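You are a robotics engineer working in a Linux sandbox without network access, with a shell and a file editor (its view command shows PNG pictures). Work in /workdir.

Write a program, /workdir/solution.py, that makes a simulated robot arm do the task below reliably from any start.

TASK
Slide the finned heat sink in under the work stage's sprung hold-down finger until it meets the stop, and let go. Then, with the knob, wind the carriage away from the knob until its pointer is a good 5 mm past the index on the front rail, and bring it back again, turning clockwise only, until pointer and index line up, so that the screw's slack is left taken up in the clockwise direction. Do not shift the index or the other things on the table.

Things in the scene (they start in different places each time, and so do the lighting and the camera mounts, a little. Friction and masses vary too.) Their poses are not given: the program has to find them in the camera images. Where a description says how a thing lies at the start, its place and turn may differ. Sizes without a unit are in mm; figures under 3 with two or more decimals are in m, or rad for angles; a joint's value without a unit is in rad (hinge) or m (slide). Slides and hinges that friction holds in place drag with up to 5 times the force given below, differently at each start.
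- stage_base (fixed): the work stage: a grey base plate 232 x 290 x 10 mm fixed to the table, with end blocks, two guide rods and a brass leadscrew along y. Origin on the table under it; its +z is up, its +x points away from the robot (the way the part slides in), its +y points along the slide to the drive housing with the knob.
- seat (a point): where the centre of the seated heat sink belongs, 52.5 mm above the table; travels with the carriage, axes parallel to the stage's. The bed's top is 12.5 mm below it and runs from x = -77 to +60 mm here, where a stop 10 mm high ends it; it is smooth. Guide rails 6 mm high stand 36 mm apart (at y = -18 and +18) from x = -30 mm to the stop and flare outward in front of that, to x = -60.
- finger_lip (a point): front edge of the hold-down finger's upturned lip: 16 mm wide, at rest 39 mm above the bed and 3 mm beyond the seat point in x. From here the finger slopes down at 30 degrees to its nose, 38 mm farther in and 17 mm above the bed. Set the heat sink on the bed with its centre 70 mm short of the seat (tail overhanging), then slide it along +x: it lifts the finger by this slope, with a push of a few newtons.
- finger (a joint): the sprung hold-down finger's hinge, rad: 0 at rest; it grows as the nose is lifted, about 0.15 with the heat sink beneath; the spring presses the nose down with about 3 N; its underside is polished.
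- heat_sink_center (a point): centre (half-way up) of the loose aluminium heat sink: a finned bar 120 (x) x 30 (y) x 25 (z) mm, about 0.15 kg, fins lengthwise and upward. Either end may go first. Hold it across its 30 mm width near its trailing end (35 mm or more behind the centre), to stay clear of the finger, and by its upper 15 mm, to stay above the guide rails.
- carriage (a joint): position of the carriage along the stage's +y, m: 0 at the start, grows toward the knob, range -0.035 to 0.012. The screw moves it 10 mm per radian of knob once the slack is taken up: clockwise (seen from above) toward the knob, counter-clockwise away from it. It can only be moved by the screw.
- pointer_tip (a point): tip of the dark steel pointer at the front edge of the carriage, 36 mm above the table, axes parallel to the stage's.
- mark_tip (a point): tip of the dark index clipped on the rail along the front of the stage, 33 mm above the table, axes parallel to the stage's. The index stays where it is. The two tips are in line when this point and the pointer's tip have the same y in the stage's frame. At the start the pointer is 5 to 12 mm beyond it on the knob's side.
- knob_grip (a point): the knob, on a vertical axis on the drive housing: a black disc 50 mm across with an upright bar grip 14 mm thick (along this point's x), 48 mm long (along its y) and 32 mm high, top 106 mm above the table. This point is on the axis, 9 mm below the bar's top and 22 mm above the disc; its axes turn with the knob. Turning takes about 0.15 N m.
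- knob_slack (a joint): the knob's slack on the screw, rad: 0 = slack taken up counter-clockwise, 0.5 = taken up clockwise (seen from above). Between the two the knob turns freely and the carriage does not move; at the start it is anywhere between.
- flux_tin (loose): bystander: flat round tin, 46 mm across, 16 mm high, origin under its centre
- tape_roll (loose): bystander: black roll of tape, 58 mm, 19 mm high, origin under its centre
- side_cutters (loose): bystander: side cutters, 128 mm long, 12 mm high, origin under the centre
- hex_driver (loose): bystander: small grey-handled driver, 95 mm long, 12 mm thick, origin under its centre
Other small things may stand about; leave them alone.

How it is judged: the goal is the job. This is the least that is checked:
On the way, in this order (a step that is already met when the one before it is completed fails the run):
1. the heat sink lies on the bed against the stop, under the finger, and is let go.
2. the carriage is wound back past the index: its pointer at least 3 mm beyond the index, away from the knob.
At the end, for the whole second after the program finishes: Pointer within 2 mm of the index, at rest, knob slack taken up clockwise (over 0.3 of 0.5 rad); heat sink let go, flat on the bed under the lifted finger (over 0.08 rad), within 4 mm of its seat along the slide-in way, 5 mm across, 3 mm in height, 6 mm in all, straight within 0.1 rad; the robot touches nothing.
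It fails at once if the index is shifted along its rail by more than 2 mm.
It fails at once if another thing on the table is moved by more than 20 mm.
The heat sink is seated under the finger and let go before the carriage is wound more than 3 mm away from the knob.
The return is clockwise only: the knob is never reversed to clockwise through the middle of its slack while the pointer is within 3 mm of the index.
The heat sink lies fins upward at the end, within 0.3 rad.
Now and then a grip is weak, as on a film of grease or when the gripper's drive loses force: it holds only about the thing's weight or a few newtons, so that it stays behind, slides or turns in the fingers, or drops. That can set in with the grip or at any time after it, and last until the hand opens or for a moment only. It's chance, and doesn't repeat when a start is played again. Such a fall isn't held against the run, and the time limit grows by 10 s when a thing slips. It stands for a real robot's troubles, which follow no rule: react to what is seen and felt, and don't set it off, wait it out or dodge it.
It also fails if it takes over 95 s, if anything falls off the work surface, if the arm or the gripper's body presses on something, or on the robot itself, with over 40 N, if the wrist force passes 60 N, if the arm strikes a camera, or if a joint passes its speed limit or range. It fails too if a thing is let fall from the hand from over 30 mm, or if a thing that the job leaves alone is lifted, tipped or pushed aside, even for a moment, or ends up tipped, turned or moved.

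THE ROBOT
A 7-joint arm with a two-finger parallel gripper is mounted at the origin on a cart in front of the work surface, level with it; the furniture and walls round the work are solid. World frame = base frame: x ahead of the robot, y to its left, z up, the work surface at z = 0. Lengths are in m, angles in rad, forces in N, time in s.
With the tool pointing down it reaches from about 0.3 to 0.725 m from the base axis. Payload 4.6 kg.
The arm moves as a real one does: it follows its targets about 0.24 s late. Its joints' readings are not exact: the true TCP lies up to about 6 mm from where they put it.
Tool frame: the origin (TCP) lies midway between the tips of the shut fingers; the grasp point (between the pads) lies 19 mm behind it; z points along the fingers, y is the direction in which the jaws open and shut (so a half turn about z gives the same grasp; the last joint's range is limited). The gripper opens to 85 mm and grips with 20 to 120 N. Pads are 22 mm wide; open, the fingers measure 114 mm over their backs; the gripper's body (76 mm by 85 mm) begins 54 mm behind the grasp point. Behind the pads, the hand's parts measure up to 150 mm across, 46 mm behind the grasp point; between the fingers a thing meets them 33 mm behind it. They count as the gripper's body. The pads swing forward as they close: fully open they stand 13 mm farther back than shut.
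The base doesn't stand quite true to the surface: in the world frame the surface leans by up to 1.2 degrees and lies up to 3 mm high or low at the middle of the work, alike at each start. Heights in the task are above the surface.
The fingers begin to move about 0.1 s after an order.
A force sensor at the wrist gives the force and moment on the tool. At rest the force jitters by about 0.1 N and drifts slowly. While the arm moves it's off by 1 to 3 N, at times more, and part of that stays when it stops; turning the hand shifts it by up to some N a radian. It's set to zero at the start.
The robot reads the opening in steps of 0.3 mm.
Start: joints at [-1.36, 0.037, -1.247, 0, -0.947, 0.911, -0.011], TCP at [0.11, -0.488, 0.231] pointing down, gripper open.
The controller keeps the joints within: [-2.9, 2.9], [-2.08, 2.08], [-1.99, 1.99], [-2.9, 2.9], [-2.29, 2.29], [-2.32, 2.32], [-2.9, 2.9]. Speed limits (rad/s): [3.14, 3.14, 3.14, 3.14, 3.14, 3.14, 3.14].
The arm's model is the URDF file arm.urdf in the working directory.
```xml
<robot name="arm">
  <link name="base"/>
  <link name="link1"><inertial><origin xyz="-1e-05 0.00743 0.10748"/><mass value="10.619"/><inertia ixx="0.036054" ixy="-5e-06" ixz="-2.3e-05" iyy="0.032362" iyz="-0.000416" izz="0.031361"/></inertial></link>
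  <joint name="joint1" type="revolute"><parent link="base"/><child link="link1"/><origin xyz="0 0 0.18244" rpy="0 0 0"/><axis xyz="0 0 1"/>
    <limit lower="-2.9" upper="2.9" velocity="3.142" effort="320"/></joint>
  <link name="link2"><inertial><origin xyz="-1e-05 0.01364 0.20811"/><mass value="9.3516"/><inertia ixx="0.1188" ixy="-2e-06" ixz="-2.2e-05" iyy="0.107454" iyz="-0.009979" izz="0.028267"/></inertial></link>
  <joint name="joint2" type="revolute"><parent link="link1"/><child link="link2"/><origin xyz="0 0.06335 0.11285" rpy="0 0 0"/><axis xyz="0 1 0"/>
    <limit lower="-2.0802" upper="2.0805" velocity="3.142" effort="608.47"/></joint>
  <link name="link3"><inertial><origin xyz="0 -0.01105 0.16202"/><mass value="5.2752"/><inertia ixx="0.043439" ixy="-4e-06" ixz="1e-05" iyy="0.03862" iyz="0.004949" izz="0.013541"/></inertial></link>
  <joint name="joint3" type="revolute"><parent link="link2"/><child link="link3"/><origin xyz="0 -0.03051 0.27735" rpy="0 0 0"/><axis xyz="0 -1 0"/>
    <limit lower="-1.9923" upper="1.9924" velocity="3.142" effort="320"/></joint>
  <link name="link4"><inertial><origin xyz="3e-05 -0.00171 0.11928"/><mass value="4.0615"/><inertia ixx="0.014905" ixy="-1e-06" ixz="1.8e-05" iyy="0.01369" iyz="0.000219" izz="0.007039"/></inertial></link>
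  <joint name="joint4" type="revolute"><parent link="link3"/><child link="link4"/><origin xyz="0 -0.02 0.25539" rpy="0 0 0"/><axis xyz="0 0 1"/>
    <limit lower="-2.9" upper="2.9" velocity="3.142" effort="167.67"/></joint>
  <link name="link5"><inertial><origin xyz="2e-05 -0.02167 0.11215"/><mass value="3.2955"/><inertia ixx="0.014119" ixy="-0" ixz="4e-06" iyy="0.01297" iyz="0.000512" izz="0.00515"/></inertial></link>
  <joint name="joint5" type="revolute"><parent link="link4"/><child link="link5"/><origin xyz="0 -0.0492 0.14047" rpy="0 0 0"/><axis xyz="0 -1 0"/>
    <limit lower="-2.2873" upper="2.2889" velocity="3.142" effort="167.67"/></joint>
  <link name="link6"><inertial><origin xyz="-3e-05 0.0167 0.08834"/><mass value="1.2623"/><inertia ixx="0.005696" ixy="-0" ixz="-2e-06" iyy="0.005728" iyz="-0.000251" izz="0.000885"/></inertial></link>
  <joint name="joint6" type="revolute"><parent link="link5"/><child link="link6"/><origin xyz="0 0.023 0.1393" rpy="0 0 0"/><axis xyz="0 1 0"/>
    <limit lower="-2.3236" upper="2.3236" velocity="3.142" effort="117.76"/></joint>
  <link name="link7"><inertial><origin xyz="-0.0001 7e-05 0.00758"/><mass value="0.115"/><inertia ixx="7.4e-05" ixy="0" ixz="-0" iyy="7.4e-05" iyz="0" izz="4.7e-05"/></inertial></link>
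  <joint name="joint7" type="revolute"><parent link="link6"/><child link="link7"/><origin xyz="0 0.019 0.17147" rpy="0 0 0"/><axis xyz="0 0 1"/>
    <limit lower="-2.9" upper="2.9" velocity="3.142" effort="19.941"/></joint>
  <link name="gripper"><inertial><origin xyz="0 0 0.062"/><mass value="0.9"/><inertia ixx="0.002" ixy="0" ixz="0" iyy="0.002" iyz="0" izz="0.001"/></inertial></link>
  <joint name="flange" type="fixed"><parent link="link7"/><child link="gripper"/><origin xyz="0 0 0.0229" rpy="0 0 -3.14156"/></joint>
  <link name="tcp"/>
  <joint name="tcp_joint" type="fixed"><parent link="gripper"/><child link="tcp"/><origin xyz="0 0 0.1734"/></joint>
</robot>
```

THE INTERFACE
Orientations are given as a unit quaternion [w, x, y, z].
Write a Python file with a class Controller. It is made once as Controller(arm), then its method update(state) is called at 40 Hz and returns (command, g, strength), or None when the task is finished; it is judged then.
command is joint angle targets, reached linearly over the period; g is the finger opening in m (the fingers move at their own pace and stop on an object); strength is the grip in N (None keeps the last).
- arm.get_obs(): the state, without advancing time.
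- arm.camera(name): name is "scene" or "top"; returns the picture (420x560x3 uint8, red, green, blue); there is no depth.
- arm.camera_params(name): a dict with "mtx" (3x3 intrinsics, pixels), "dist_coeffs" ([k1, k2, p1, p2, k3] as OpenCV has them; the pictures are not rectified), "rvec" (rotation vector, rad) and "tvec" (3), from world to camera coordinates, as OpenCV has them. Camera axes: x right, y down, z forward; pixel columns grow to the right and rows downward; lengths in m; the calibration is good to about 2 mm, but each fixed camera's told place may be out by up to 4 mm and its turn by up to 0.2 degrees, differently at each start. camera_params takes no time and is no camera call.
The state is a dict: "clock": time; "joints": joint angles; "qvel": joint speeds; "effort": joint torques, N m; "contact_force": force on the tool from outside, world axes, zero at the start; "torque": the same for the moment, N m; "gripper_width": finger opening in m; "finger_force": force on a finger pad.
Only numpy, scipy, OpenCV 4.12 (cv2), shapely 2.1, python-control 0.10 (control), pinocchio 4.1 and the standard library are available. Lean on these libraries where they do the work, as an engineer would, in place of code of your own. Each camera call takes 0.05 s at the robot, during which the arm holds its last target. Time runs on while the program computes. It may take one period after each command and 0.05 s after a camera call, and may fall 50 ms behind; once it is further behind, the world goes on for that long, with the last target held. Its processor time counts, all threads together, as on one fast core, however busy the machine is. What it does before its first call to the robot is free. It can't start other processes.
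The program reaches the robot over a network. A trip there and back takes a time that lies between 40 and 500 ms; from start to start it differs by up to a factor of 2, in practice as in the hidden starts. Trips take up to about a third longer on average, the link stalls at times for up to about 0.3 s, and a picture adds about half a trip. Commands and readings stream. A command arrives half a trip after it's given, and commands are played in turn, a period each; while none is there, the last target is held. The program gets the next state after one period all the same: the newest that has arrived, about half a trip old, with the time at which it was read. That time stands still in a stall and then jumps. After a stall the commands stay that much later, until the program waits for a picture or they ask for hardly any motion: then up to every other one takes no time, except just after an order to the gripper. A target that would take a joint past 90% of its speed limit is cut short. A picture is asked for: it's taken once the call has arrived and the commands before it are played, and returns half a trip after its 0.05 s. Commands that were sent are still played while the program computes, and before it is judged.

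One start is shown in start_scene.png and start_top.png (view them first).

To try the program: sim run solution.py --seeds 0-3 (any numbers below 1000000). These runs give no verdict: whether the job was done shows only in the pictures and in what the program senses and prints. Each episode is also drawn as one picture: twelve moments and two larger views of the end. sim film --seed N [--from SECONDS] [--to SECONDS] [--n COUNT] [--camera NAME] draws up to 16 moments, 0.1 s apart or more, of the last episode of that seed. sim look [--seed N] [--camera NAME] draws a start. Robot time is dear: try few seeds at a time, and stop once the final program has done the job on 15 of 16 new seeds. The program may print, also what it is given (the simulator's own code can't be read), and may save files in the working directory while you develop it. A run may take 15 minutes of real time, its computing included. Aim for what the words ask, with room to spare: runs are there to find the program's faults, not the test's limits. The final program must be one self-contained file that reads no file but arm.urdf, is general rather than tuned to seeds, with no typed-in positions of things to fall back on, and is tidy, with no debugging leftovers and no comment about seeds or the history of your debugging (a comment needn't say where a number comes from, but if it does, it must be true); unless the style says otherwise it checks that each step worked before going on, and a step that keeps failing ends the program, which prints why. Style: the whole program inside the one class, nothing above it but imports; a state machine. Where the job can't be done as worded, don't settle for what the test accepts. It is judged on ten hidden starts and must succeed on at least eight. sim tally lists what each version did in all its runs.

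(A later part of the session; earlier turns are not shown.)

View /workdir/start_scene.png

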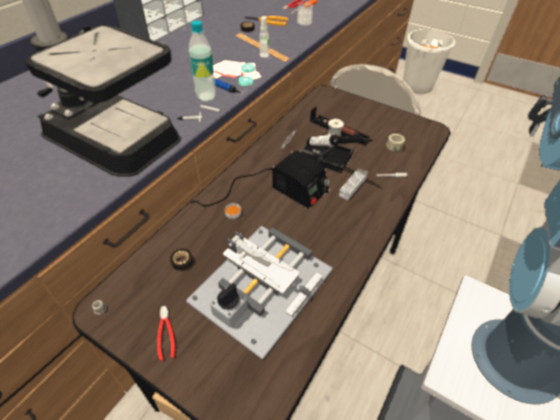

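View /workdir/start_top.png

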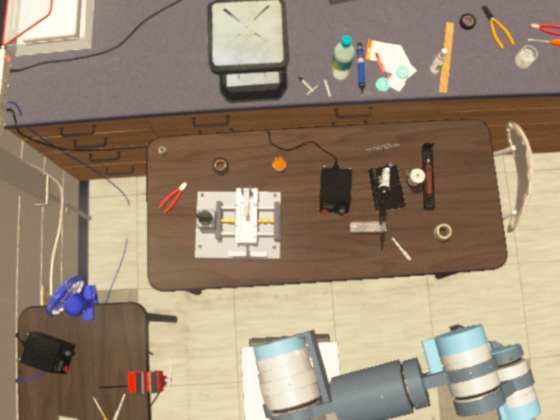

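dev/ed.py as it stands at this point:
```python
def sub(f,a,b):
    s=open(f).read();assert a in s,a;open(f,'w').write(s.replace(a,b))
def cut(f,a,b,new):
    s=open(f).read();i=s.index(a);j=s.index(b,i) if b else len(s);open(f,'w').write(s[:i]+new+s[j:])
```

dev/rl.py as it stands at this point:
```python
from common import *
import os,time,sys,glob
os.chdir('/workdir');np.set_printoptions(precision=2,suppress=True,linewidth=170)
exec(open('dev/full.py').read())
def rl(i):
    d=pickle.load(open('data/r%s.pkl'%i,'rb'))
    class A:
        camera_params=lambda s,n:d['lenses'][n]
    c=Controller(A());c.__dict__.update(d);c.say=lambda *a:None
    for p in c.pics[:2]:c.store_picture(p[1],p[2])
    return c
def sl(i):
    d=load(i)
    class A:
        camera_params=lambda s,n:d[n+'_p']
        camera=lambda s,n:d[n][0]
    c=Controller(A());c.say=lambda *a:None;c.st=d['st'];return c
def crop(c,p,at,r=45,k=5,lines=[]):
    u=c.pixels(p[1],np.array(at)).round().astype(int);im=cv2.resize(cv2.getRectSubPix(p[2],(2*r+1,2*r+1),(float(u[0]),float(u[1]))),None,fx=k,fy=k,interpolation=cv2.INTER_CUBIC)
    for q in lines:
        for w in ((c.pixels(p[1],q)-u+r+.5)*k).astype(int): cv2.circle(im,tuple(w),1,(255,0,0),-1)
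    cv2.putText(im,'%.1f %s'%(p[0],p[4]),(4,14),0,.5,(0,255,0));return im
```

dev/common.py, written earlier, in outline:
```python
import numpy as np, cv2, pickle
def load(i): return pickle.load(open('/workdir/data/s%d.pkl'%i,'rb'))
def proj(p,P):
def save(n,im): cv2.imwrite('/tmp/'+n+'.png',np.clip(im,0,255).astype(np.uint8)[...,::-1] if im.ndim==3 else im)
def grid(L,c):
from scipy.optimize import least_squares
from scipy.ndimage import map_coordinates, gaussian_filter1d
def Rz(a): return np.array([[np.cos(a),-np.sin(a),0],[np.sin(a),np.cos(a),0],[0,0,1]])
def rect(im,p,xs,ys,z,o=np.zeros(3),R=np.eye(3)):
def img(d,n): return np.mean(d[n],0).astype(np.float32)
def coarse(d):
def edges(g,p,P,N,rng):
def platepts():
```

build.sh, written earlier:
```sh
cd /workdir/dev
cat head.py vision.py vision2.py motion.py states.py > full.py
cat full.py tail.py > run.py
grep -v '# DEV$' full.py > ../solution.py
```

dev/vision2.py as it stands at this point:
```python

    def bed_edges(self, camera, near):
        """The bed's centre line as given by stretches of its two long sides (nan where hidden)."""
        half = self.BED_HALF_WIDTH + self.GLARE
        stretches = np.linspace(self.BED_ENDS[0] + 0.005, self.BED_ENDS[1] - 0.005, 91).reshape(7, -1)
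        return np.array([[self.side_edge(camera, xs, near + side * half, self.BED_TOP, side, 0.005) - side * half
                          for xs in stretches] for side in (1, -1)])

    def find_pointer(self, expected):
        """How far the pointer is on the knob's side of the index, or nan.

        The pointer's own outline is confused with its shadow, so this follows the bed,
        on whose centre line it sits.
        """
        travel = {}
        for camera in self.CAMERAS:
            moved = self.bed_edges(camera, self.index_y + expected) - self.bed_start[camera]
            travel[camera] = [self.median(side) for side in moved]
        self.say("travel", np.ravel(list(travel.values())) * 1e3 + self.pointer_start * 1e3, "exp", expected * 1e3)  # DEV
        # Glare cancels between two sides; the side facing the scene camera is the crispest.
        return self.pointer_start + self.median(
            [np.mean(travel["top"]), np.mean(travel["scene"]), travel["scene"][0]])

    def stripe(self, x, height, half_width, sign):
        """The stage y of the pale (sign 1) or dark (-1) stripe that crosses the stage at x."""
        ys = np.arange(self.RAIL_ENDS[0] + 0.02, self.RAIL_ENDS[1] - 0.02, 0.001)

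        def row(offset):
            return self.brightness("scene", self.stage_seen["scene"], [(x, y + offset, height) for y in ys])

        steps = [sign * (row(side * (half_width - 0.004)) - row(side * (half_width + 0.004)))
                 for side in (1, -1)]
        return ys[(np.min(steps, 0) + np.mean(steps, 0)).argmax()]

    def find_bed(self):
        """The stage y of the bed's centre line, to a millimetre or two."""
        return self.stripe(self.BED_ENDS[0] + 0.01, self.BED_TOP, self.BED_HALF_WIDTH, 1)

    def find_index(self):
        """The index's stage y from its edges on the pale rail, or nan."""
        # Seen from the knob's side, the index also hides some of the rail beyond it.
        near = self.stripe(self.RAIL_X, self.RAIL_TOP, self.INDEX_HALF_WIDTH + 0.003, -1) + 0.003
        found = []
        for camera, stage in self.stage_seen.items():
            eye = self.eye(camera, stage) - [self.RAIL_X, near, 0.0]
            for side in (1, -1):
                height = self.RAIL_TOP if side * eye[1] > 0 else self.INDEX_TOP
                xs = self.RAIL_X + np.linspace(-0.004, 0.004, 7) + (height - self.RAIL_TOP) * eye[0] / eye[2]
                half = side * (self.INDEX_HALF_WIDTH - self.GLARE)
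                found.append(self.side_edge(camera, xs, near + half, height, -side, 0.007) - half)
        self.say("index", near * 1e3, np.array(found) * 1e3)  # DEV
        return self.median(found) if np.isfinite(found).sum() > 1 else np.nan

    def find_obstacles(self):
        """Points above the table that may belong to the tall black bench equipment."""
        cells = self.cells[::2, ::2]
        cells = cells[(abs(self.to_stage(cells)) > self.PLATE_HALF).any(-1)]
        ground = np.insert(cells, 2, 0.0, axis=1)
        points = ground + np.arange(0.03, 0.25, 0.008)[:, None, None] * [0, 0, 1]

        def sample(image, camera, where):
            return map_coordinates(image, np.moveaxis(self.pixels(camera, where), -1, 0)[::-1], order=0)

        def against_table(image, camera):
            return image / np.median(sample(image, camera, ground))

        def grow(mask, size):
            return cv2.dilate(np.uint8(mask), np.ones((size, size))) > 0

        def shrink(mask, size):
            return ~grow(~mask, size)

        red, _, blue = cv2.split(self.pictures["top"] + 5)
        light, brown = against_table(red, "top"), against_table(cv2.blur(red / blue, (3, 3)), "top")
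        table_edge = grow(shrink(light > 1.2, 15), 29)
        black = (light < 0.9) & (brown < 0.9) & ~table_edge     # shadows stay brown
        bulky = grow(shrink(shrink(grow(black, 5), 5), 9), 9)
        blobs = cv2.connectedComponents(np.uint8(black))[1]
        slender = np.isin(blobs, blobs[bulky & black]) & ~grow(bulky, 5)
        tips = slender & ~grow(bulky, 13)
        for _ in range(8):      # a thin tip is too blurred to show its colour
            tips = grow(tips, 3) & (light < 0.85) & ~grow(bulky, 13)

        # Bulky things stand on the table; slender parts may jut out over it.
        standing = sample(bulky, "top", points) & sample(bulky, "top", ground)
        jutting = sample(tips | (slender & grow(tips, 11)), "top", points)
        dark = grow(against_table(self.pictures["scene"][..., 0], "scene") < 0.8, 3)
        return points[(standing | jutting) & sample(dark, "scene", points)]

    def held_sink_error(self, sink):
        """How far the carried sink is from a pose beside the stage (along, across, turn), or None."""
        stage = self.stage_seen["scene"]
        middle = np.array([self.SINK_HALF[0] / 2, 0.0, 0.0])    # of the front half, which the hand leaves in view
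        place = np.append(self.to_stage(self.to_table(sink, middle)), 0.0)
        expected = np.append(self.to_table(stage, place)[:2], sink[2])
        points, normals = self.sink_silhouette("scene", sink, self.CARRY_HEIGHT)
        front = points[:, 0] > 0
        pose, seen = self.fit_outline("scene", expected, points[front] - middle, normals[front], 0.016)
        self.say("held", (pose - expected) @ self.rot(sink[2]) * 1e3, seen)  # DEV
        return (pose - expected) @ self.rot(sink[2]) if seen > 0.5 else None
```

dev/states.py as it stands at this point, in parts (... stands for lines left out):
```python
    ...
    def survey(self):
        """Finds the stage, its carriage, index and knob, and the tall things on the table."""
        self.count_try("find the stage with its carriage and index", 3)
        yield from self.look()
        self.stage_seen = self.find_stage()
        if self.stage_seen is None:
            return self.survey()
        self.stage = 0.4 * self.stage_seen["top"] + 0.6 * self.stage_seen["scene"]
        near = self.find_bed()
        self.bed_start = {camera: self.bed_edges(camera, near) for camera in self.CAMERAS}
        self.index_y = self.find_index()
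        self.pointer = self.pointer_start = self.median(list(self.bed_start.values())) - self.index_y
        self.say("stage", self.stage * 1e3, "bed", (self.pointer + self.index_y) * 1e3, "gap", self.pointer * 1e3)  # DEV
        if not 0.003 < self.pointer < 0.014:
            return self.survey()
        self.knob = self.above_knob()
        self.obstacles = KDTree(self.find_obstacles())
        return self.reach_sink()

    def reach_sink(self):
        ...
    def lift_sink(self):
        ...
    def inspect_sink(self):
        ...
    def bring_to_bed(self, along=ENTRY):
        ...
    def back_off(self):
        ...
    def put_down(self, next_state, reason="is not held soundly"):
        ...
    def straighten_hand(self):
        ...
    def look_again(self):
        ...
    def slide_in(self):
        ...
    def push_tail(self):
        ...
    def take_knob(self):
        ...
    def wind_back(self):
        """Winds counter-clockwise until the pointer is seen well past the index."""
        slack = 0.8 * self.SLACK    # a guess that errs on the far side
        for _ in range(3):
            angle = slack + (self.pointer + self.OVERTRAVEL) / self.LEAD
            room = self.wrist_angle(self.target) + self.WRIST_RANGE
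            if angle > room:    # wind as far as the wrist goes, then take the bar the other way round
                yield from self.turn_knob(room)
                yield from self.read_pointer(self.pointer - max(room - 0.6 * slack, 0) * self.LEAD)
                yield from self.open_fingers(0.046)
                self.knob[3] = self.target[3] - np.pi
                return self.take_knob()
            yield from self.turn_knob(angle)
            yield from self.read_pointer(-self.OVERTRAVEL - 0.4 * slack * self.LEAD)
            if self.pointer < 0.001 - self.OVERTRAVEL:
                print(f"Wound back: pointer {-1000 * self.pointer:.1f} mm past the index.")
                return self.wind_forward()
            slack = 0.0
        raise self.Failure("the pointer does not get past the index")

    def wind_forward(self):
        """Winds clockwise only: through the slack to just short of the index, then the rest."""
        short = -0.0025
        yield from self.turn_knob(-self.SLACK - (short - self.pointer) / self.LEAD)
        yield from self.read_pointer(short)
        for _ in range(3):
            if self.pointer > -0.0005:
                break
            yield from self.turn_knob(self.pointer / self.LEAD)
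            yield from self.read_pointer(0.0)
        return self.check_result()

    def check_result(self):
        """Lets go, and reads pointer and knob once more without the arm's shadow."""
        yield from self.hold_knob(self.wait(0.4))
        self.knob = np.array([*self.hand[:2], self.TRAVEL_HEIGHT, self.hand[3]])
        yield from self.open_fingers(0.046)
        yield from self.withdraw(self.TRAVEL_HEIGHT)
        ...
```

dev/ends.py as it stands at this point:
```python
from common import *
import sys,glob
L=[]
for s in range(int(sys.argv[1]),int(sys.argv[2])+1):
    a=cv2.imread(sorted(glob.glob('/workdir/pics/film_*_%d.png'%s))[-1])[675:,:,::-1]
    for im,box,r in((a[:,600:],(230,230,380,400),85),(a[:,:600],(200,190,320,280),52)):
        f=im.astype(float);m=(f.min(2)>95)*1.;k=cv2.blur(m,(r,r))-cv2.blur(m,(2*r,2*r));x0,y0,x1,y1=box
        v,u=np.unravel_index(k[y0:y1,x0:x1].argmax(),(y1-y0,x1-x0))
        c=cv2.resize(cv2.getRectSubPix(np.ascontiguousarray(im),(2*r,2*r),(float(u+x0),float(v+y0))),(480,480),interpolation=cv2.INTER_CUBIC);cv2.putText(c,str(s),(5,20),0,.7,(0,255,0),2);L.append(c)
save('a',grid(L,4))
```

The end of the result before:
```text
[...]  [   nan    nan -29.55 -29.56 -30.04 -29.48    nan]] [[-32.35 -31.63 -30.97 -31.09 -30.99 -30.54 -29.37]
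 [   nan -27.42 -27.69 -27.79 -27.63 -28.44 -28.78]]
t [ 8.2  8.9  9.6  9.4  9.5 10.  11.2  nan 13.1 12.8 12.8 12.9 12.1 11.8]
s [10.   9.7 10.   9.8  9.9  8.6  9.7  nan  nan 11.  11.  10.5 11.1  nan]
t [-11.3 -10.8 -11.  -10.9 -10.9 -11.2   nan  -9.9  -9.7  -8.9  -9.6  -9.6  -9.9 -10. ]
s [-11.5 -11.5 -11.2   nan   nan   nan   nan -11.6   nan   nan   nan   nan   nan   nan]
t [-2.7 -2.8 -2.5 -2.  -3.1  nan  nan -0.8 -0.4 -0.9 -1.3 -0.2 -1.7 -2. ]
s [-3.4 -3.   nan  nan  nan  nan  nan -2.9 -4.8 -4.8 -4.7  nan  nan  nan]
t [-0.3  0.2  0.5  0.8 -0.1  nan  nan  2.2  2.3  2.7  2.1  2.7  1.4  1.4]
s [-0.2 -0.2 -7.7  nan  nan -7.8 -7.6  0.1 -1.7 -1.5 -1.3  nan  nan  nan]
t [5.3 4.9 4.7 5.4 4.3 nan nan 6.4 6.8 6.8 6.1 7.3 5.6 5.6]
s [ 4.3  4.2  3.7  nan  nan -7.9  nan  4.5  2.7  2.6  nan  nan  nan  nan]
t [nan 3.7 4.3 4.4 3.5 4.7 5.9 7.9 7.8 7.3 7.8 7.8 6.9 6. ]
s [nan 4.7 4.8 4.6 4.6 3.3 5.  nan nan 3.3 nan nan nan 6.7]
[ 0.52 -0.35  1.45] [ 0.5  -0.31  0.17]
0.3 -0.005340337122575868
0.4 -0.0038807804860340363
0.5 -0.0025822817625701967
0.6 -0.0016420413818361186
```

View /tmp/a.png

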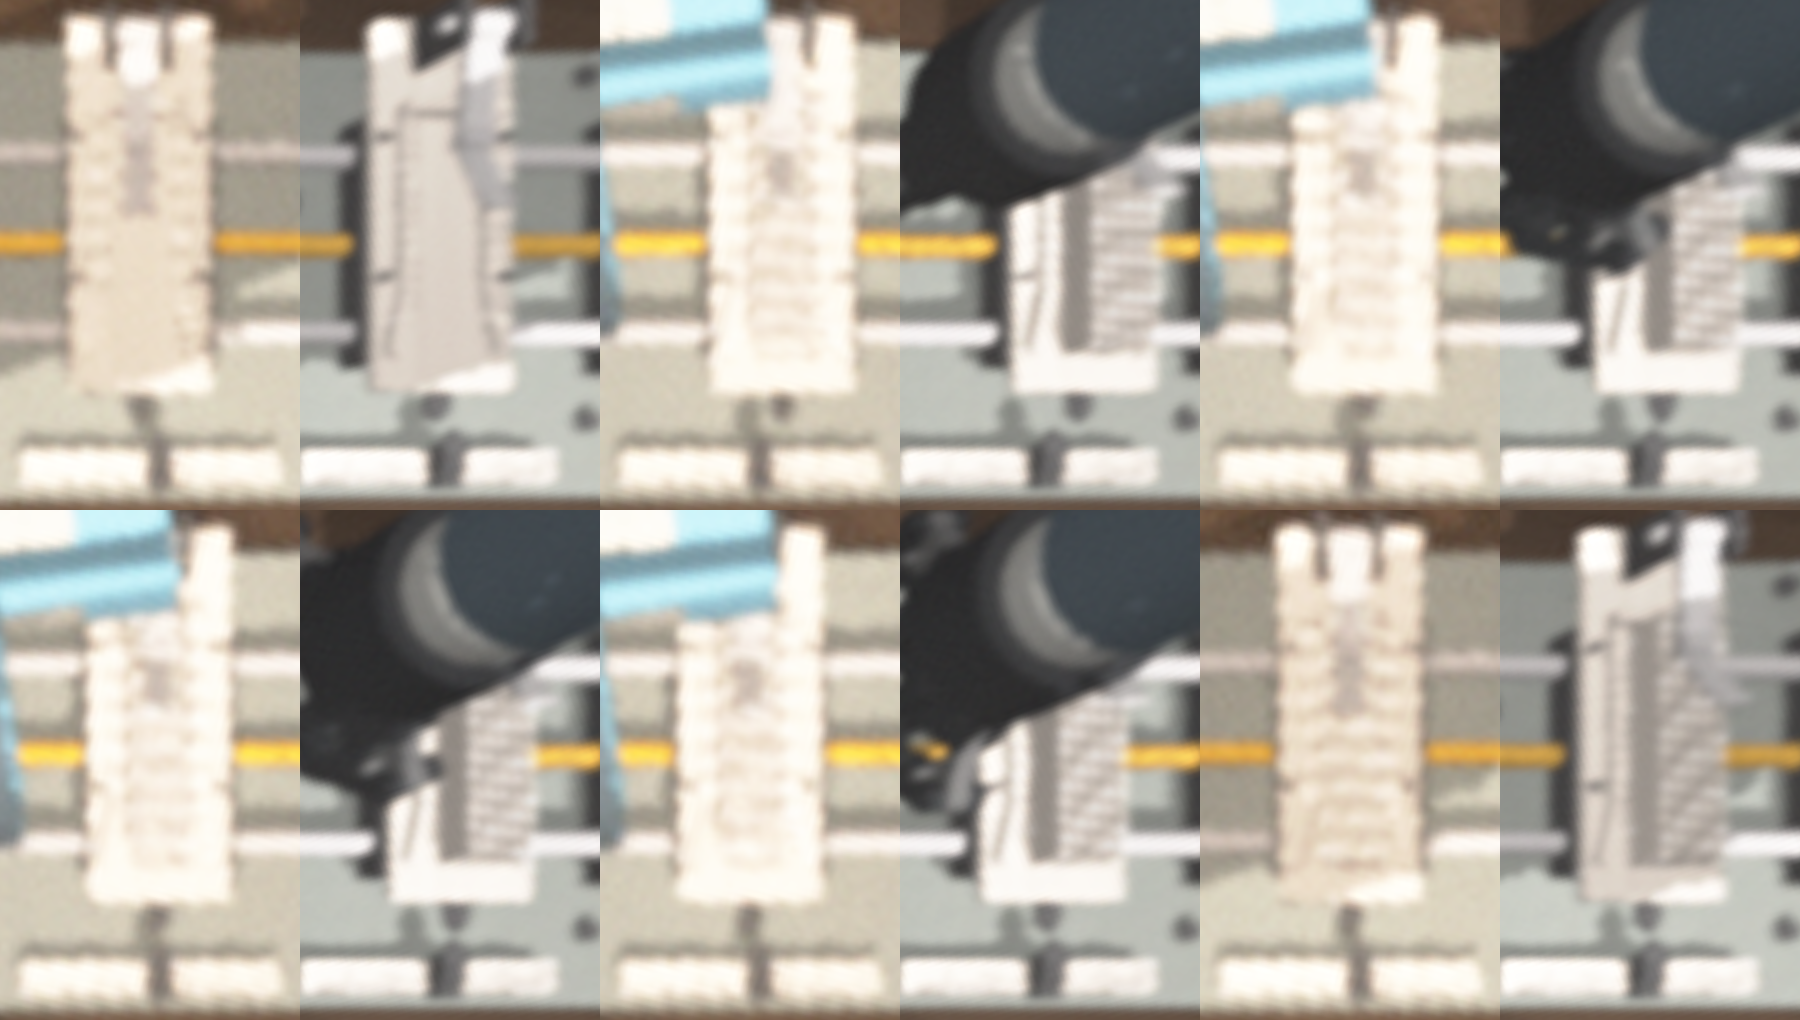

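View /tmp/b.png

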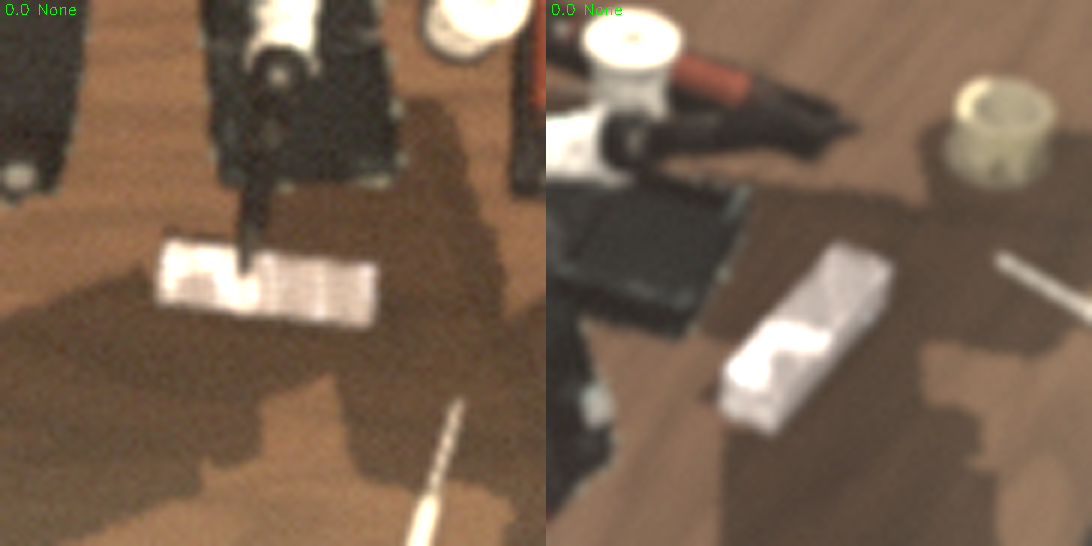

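```bash
cd /workdir/dev; python3 - <<'E'
from ed import *
cut('vision2.py','    def find_pointer','    def stripe','''    def combine_edges(self, edges):
        """One value from the bed's edges, given by camera, side and stretch."""
        edges = np.array(edges)
        edges[abs(edges - self.median(edges)) > 0.0025] = np.nan    # these belong to the hand or a shadow
        top, scene = ([self.median(side) for side in view] for view in edges)
        self.say("travel", np.r_[top, scene] * 1e3)  # DEV
        # Glare cancels between two sides; the side facing the scene camera is the crispest.
        return self.median([np.mean(top), np.mean(scene), scene[0]])

    def find_pointer(self, expected):
        """How far the pointer is on the knob's side of the index, or nan.

        The pointer's own outline is confused with its shadow, so this follows the bed,
        on whose centre line it sits.
        """
        edges = [self.bed_edges(camera, self.index_y + expected) for camera in self.CAMERAS]
        return self.pointer_start + self.combine_edges(edges - self.bed_start)

''')
sub('states.py','{camera: self.bed_edges(camera, near) for camera in self.CAMERAS}','np.array([self.bed_edges(camera, near) for camera in self.CAMERAS])')
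sub('states.py','self.median(list(self.bed_start.values()))','self.combine_edges(self.bed_start)')
cut('vision2.py','        def against_table','        def grow','')
cut('vision2.py','        red, _, blue = cv2.split(self.pictures["top"]','    def held_sink_error','''        def black_parts(camera):
            """What is black rather than shaded brown, and the dark lines too thin to show a colour."""
            red, _, blue = cv2.split(self.pictures[camera] + 5)
            light, brown = (image / np.median(sample(image, camera, ground))
                            for image in (red, cv2.blur(red / blue, (3, 3))))
            table_edge = grow(shrink(light > 1.2, 15), 29)
            dark = (light < 0.9) & ~table_edge
            return dark & (brown < 0.9), dark & (red < 0.85 * cv2.medianBlur(np.uint8(red.clip(0, 255)), 9))

        black, lines = black_parts("top")
        bulky = grow(shrink(shrink(grow(black, 5), 5), 9), 9)
        blobs = cv2.connectedComponents(np.uint8(black))[1]
        slender = np.isin(blobs, blobs[bulky & black]) & ~grow(bulky, 5)
        tips = slender & ~grow(bulky, 13)
        for _ in range(8):
            tips |= grow(tips, 3) & lines & ~grow(bulky, 13)

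        # Bulky things stand on the table; slender parts may jut out over it.
        standing = sample(bulky, "top", points) & sample(bulky, "top", ground)
        jutting = sample(grow(tips, 3) | (slender & grow(tips, 11)), "top", points)
        black, lines = black_parts("scene")
        from_side = sample(grow(black | (lines & grow(black, 11)), 5), "scene", points)
        return points[(standing | jutting) & from_side]

''')
sub('states.py','self.pointer > -0.0005','self.pointer > -0.0007')
E
sh build.sh; cat > rp.py <<'E'
from rl import *
for f in sorted(glob.glob('data/r*.pkl'),key=os.path.getmtime)[4:]:
    c=rl(f[6:-4]);P=c.pics;c.arm.camera=lambda n:P[n=='scene'][2];c.joints=None;c.state=c.survey();st=load(0)['st'];c.update(st);c.update(st)
    o=c.obstacles.data;print(f[6:-4],o[o[:,0].argmin()]*1e3,'room %.0f'%(c.room*1e3),c.plan_grasp(c.find_sink())[1] if c.room>0 else '','gap %.1f bed %.1f |'%(c.pointer*1e3,(c.pointer+c.index_y)*1e3),end=' ');last=None
    for p in P[2:]:
        c.store_picture(p[1],p[2])
        if p[1]=='scene' and p[4] in('wind_back','wind_forward','check_result'):
            e=-.0086 if p[4]=='wind_back' else -.0025 if last=='wind_back' else 0;last=p[4];print('%.1f'%(c.find_pointer(e)*1e3),end=' ')
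    print()
E
python3 rp.py; python3 ob.py | cut -c1-110
```

```text
5949255 [ 500. -312.  182.] room 22 [0. 0. 0.] gap 6.7 bed -30.1 | -10.9 -3.4 -0.5 -1.1 
5905137 [ 500. -308.  174.] room 22 [0. 0. 0.] gap 11.3 bed -29.9 | -6.3 -2.7 -0.2 0.0 
5984436 [ 500. -304.  182.] room 22 [0. 0. 0.] gap 11.3 bed -30.1 | -7.4 -2.6 0.2 0.3 
6213093 [ 496. -308.  174.] room 22 [0. 0. 0.] gap 6.2 bed -30.0 | -7.7 -2.7 -0.0 0.3 
711148 [ 504. -308.  174.] room 22 [0. 0. 0.] gap 7.2 bed -30.0 | -10.4 -3.4 -0.1 0.2 
8081777 [ 504. -312.  166.] room 22 [0. 0. 0.] gap 6.4 bed -29.8 | 
2704527 [ 504. -312.  166.] room 22 [0. 0. 0.] gap 6.4 bed -29.8 | -9.2 -2.9 -0.1 0.4 
3582998 [ 496. -300.  182.] room 22 [-0.  -0.3  0. ] gap 11.8 bed -30.1 | 
5005926 [ 496. -300.  182.] room 22 [-0.  -0.3  0. ] gap 11.8 bed -30.1 | -9.7 -3.0 -0.3 0.2 
4185358 [ 500. -300.  174.] room 22 [0. 0. 0.] gap 11.7 bed -30.1 | 
2019583 [ 500. -308.  182.] room 22 [0. 0. 0.] gap 8.9 bed -30.1 | -5.8 -7.1 -2.7 -0.1 -0.0 
7784559 [ 500. -300.  174.] room 22 [0. 0. 0.] gap 11.7 bed -30.1 | -9.2 -2.7 0.2 2.2 -5.7 -7.0 -2.5 0.0 0.2 
8566984 [ 496. -312.  174.] room 5 [ 0.21 -0.21  0.  ] gap 7.3 bed -30.1 | -7.9 -3.0 -0.2 -0.2 
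2278614 [ 500. -312.  182.] room 22 [0. 0. 0.] gap 5.8 bed -29.9 | -6.2 -2.7 -0.0 0.1 
7979310 [ 496. -312.  174.] room 22 [0.21 0.21 0.  ] gap 10.4 bed -30.5 | 
2673261 [ 500. -292.  190.] room 22 [0. 0. 0.] gap 10.4 bed -30.1 | -10.8 -2.6 0.4 4.9 5.2 -5.8 -2.2 0.4 3.1 4.1 4.4 
4816467 [ 500. -312.  182.] room 13 [-0.21 -0.21  0.  ] gap 6.9 bed -29.8 | 
9537328 [ 496. -312.  174.] room 22 [0.21 0.21 0.  ] gap 10.4 bed -30.5 | -10.8 -2.5 -0.4 -0.8 
0 [ 496. -300.  174.] 22 0.81 (array([ 0.49, -0.12,  0.36]), array([0., 0., 0.]))
1 [ 492. -316.  166.] 22 0.75 (array([ 0.45, -0.27, -1.7 ]), array([0., 0., 0.]))
2 [ 500. -304.  182.] 22 0.77 (array([ 0.52, -0.11,  0.64]), array([0., 0., 0.]))
3 [ 500. -312.  182.] 22 0.78 (array([ 0.41, -0.17,  1.13]), array([0., 0., 0.]))
4 [ 500. -308.  174.] 22 0.76 (array([ 0.44, -0.16,  1.16]), array([0., 0., 0.]))
5 [ 496. -308.  174.] 22 0.77 (array([ 0.47, -0.19, -0.41]), array([0., 0., 0.]))
6 [ 504. -308.  174.] 22 0.8 (array([ 0.45, -0.23, -0.95]), array([0., 0., 0.]))
7 [ 496. -300.  182.] 22 0.82 (array([ 0.45, -0.33, -1.16]), array([-0. , -0.3,  0. ]))
8 [ 500. -300.  174.] 22 0.78 (array([ 0.47, -0.1 , -1.37]), array([0., 0., 0.]))
9 [ 504. -312.  166.] 22 0.79 (array([ 0.4 , -0.3 ,  1.26]), array([0., 0., 0.]))
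none [ 0.52 -0.29  1.61] -0.00010080324865234525
10 [ 500. -308.  182.] 22 0.82 (array([ 0.41, -0.34,  1.01]), array([0., 0., 0.]))
11 [ 492. -300.  190.] 22 0.8 (array([ 0.4 , -0.28, -1.25]), array([0., 0., 0.]))
12 [ 500. -312.  182.] 22 0.81 (array([ 0.5 , -0.18,  1.02]), array([0., 0., 0.]))
13 [ 500. -312.  182.] 22 0.79 (array([ 0.47, -0.12, -0.05]), array([0., 0., 0.]))
14 [ 496. -312.  174.] 5 0.91 (array([ 0.53, -0.22, -1.37]), array([ 0.21, -0.21,  0.  ]))
149
[[ 3.54  6.06 11.92 12.87 15.31 16.21 16.3  16.41 16.85 17.19]
 [ 4.66  5.74  6.89  8.41  9.69 11.03 11.06 12.92 13.56 14.39]
 [22.   22.   22.   22.   22.   22.   22.   22.   22.   22.  ]]
[0.26 0.11]
[1.38 0.66 1.88 0.32 1.79 0.99 2.29]
[1.25 0.95 0.85 0.75 1.78 2.31 2.45]
```

```bash
cd /workdir; grep -n 'say\|DEV\|dbg\|seed' solution.py; md5sum solution.py; r(){ sim run solution.py --seeds $1 | grep -v 'drawn\|printed' | sed 's/peaks.*limit)://'; }; r 307; r 358; r 400-403
```

```text
e54191d482e42f9d245f28f5657f10ce  solution.py
seed 307: ran (45.55 s, 0.97 s of it while the program computed)
   {'wrist_N': 22.43, 'joint_speed': 0.46}
    Wound back: pointer 11.2 mm past the index.
    Done: pointer +0.3 mm from the index.
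1 run
seed 358: ran (57.73 s, 1.01 s of it while the program computed)
   {'wrist_N': 23.02, 'joint_speed': 0.66}
    The heat sink was fetched with the hand leaning: putting it down.
    Wound back: pointer 11.4 mm past the index.
    Done: pointer +0.4 mm from the index.
1 run
seed 400: ran (43.0 s, 1.02 s of it while the program computed)
   {'wrist_N': 24.78, 'joint_speed': 0.47}
    Wound back: pointer 7.9 mm past the index.
    Done: pointer -0.1 mm from the index.
seed 401: ran (44.28 s, 1.03 s of it while the program computed)
   {'wrist_N': 23.68, 'joint_speed': 0.46}
    Wound back: pointer 9.2 mm past the index.
    Done: pointer -0.2 mm from the index.
seed 402: ran (57.42 s, 1.05 s of it while the program computed)
   {'wrist_N': 24.65, 'joint_speed': 0.61}
    The heat sink was fetched with the hand leaning: putting it down.
    Wound back: pointer 8.0 mm past the index.
    Done: pointer -0.4 mm from the index.
seed 403: ran (47.77 s, 1.01 s of it while the program computed)
   {'wrist_N': 23.37, 'joint_speed': 0.46}
    Wound back: pointer 10.0 mm past the index.
    Done: pointer +0.1 mm from the index.
4 run
```

```bash
cd /workdir; sim run solution.py --seeds 404-409 | grep -v 'drawn\|printed' | sed 's/peaks.*limit)://'
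```

```text
seed 404: ran (41.74 s, 0.88 s of it while the program computed)
   {'wrist_N': 20.69, 'joint_speed': 0.46}
    Wound back: pointer 11.1 mm past the index.
    Done: pointer +0.1 mm from the index.
seed 405: ran (54.39 s, 1.0 s of it while the program computed)
   {'wrist_N': 25.06, 'joint_speed': 0.46}
    The heat sink did not go down between the rails.
    Wound back: pointer 10.9 mm past the index.
    Done: pointer -0.4 mm from the index.
seed 406: ran (43.77 s, 0.97 s of it while the program computed)
   {'wrist_N': 23.84, 'joint_speed': 0.47}
    Wound back: pointer 8.4 mm past the index.
    Done: pointer -0.0 mm from the index.
seed 407: ran (47.33 s, 0.92 s of it while the program computed)
   {'wrist_N': 23.68, 'joint_speed': 0.46}
    Wound back: pointer 8.5 mm past the index.
    Done: pointer +0.2 mm from the index.
seed 408: ran (43.99 s, 0.94 s of it while the program computed)
   {'wrist_N': 23.16, 'joint_speed': 0.47}
    Wound back: pointer 8.5 mm past the index.
    Done: pointer -0.1 mm from the index.
seed 409: ran (45.43 s, 0.97 s of it while the program computed)
   {'wrist_N': 24.01, 'joint_speed': 0.47}
    Wound back: pointer 6.7 mm past the index.
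    Done: pointer -0.8 mm from the index.
6 run
```

```bash
cd /workdir; sim run solution.py --seeds 410-415 | grep -v 'drawn\|printed' | sed 's/peaks.*limit)://'; cat > dev/ends.py <<'E'
from common import *
import sys,glob
L=[]
for s in range(400,416):
    im=np.ascontiguousarray(cv2.imread(glob.glob('/workdir/pics/film_*_%d.png'%s)[0])[675:,600:,::-1]);g=im.mean(2)
    k=cv2.blur(abs(cv2.Laplacian(g,-1)),(70,70))[230:380,220:380];v,u=np.unravel_index(k.argmax(),k.shape)
    c=cv2.resize(cv2.getRectSubPix(im,(130,130),(u+220.,v+235.)),(470,470),interpolation=cv2.INTER_CUBIC);cv2.putText(c,str(s),(5,20),0,.7,(0,255,0),2);L.append(c*1.15)
save('a',grid(L,4))
E
cd dev; python3 ends.py; cd ..; sim tally | tail -8; md5sum solution.py
```

View /tmp/a.png

```text
seed 410: ran (69.38 s, 1.32 s of it while the program computed)
   {'wrist_N': 26.87, 'joint_speed': 0.44}
    The heat sink is not held soundly: putting it down.
    The heat sink is not held soundly: putting it down.
    Looking afresh for the heat sink, the carriage and the knob.
    Wound back: pointer 7.6 mm past the index.
    Done: pointer -0.1 mm from the index.
seed 411: ran (2.56 s, 0.84 s of it while the program computed)
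   {'wrist_N': 0.31, 'joint_speed': 0.04}
    Giving up: there is no room for the hand at the heat sink.
seed 412: ran (58.39 s, 1.0 s of it while the program computed)
   {'wrist_N': 23.04, 'joint_speed': 0.46}
    The heat sink was fetched with the hand leaning: putting it down.
    Wound back: pointer 9.6 mm past the index.
    Done: pointer +0.1 mm from the index.
seed 413: ran (44.44 s, 0.96 s of it while the program computed)
   {'wrist_N': 20.47, 'joint_speed': 0.46}
    Wound back: pointer 10.7 mm past the index.
    Done: pointer -0.2 mm from the index.
seed 414: ran (47.66 s, 0.88 s of it while the program computed)
   {'wrist_N': 25.53, 'joint_speed': 0.46}
    Wound back: pointer 9.9 mm past the index.
    Done: pointer +0.3 mm from the index.
seed 415: ran (46.74 s, 0.95 s of it while the program computed)
   {'wrist_N': 24.38, 'joint_speed': 0.48}
    Wound back: pointer 7.5 mm past the index.
    Done: pointer -0.1 mm from the index.
6 run
version 13, dev/fa.py: 1 runs, on seeds 10; peak wrist force 24 N, highest fall 0 mm, largest shift of a thing to be left alone 0 mm
version 14, dev/fb.py: 1 runs, on seeds 9; peak wrist force 28 N, highest fall 0 mm, largest shift of a thing to be left alone 0 mm
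version 15, solution.py: 10 runs, on seeds 100-109; peak wrist force 52 N, highest fall 0 mm, largest shift of a thing to be left alone 0 mm
version 16, dev/run.py: 2 runs, on seeds 12,104; peak wrist force 25 N, highest fall 0 mm, largest shift of a thing to be left alone 0 mm
version 17, solution.py: 11 runs, on seeds 104,200-209; peak wrist force 34 N, highest fall 0 mm, largest shift of a thing to be left alone 0 mm
version 18, dev/run.py: 1 runs, on seeds 208; peak wrist force 20 N, highest fall 0 mm, largest shift of a thing to be left alone 0 mm
version 19, dev/run.py: 3 runs, on seeds 208,307,358; peak wrist force 31 N, highest fall 0 mm, largest shift of a thing to be left alone 0 mm
version 20, solution.py as it stands: 18 runs, on seeds 307,358,400-415; peak wrist force 27 N, highest fall 0 mm, largest shift of a thing to be left alone 0 mm
e54191d482e42f9d245f28f5657f10ce  solution.py
```

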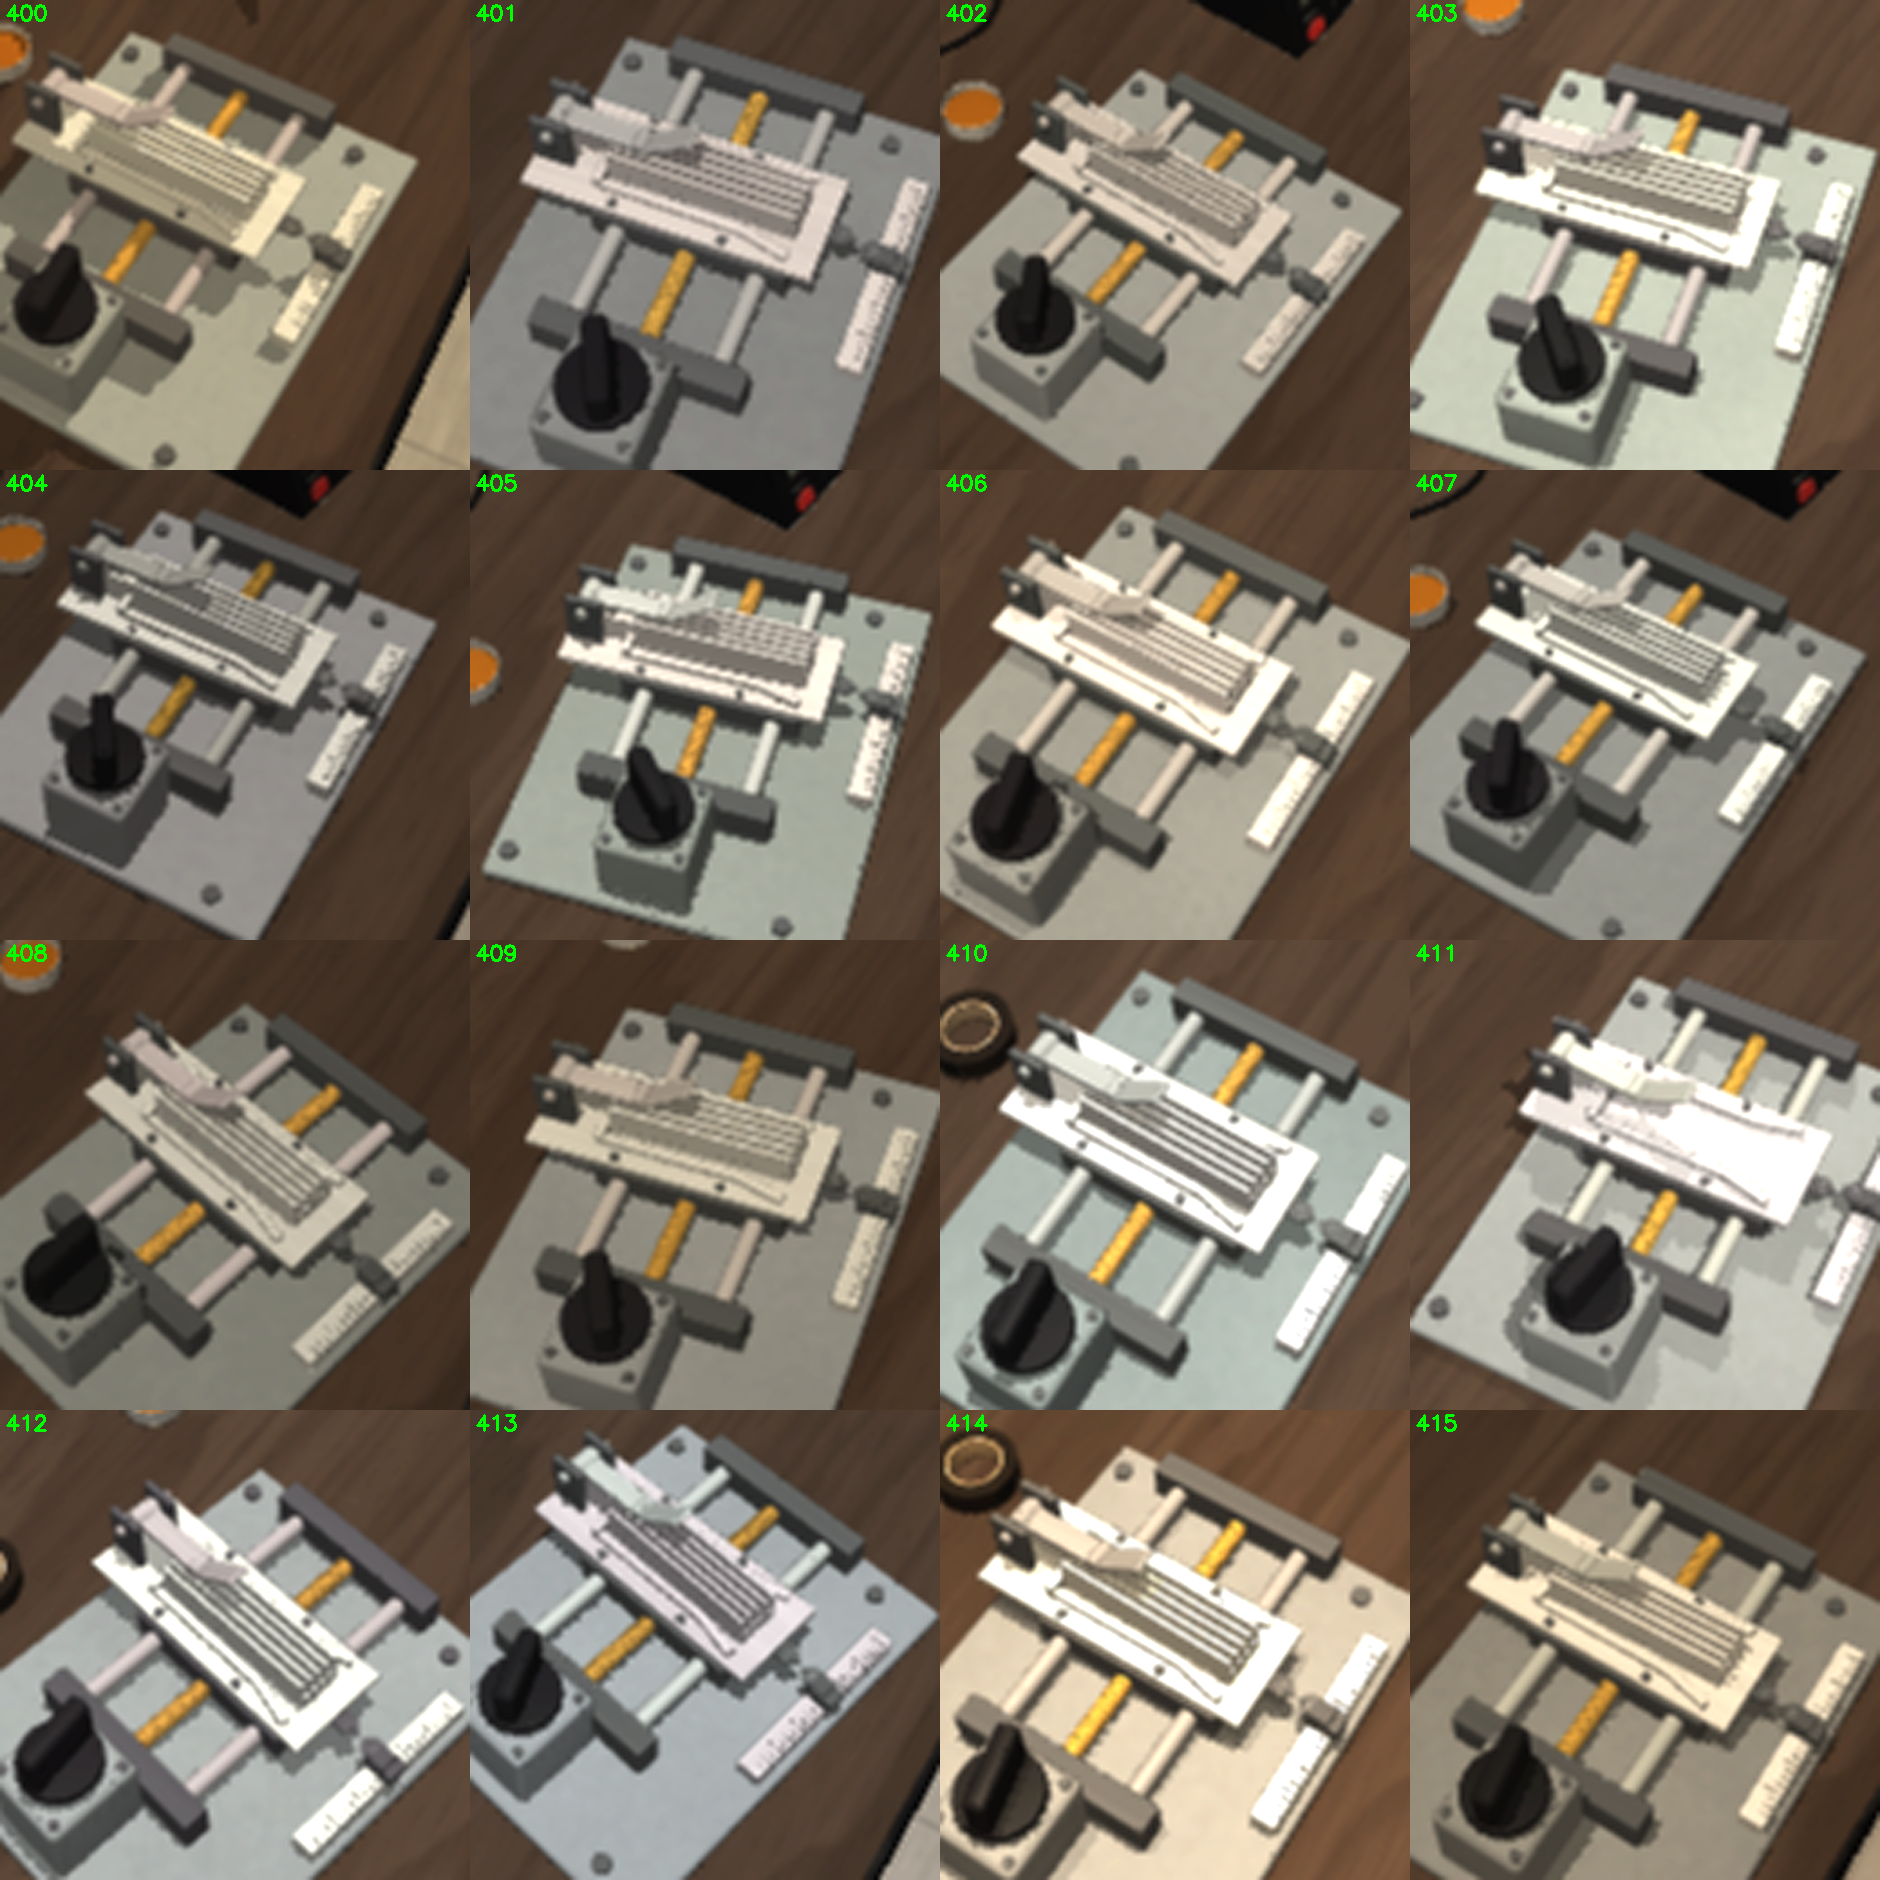

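```bash
cd /workdir; python3 -c "
import cv2,glob
a=cv2.imread(glob.glob('pics/film_*_411.png')[0])[675:];cv2.imwrite('/tmp/b.png',a)"; sim tally | head -13 | cut -c1-170
```

View /tmp/b.png

```text
versions 1-8: 27 runs
version 9, dev/fb.py: 1 runs, on seeds 7; peak wrist force 26 N, highest fall 27 mm, largest shift of a thing to be left alone 0 mm
version 10, dev/fa.py: 1 runs, on seeds 8; peak wrist force 60 N, highest fall 0 mm, largest shift of a thing to be left alone 0 mm
version 11, dev/fa.py: 1 runs, on seeds 8; peak wrist force 25 N, highest fall 0 mm, largest shift of a thing to be left alone 0 mm
version 12, dev/fb.py: 1 runs, on seeds 9; peak wrist force 24 N, highest fall 1 mm, largest shift of a thing to be left alone 0 mm
version 13, dev/fa.py: 1 runs, on seeds 10; peak wrist force 24 N, highest fall 0 mm, largest shift of a thing to be left alone 0 mm
version 14, dev/fb.py: 1 runs, on seeds 9; peak wrist force 28 N, highest fall 0 mm, largest shift of a thing to be left alone 0 mm
version 15, solution.py: 10 runs, on seeds 100-109; peak wrist force 52 N, highest fall 0 mm, largest shift of a thing to be left alone 0 mm
version 16, dev/run.py: 2 runs, on seeds 12,104; peak wrist force 25 N, highest fall 0 mm, largest shift of a thing to be left alone 0 mm
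version 17, solution.py: 11 runs, on seeds 104,200-209; peak wrist force 34 N, highest fall 0 mm, largest shift of a thing to be left alone 0 mm
version 18, dev/run.py: 1 runs, on seeds 208; peak wrist force 20 N, highest fall 0 mm, largest shift of a thing to be left alone 0 mm
version 19, dev/run.py: 3 runs, on seeds 208,307,358; peak wrist force 31 N, highest fall 0 mm, largest shift of a thing to be left alone 0 mm
version 20, solution.py as it stands: 18 runs, on seeds 307,358,400-415; peak wrist force 27 N, highest fall 0 mm, largest shift of a thing to be left alone 0 mm
```

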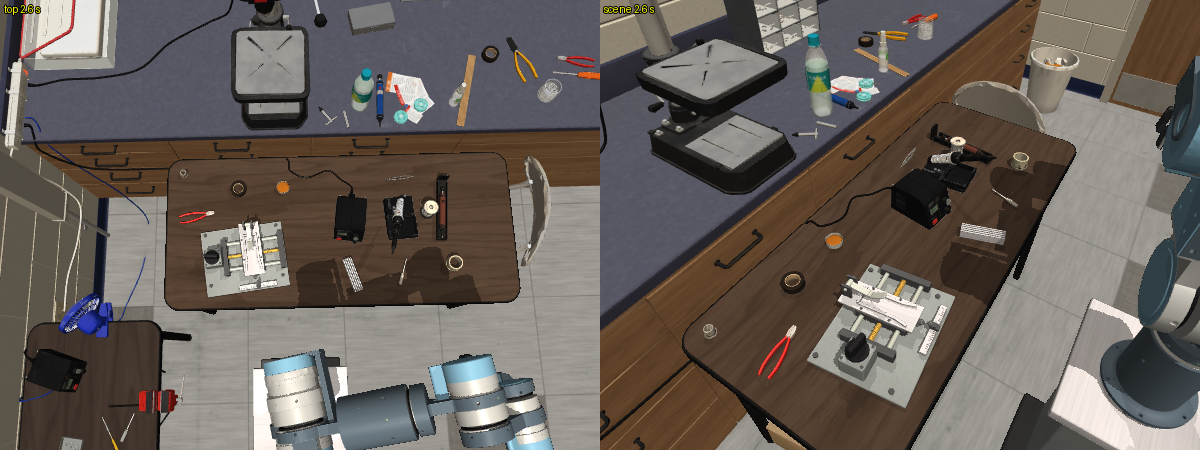

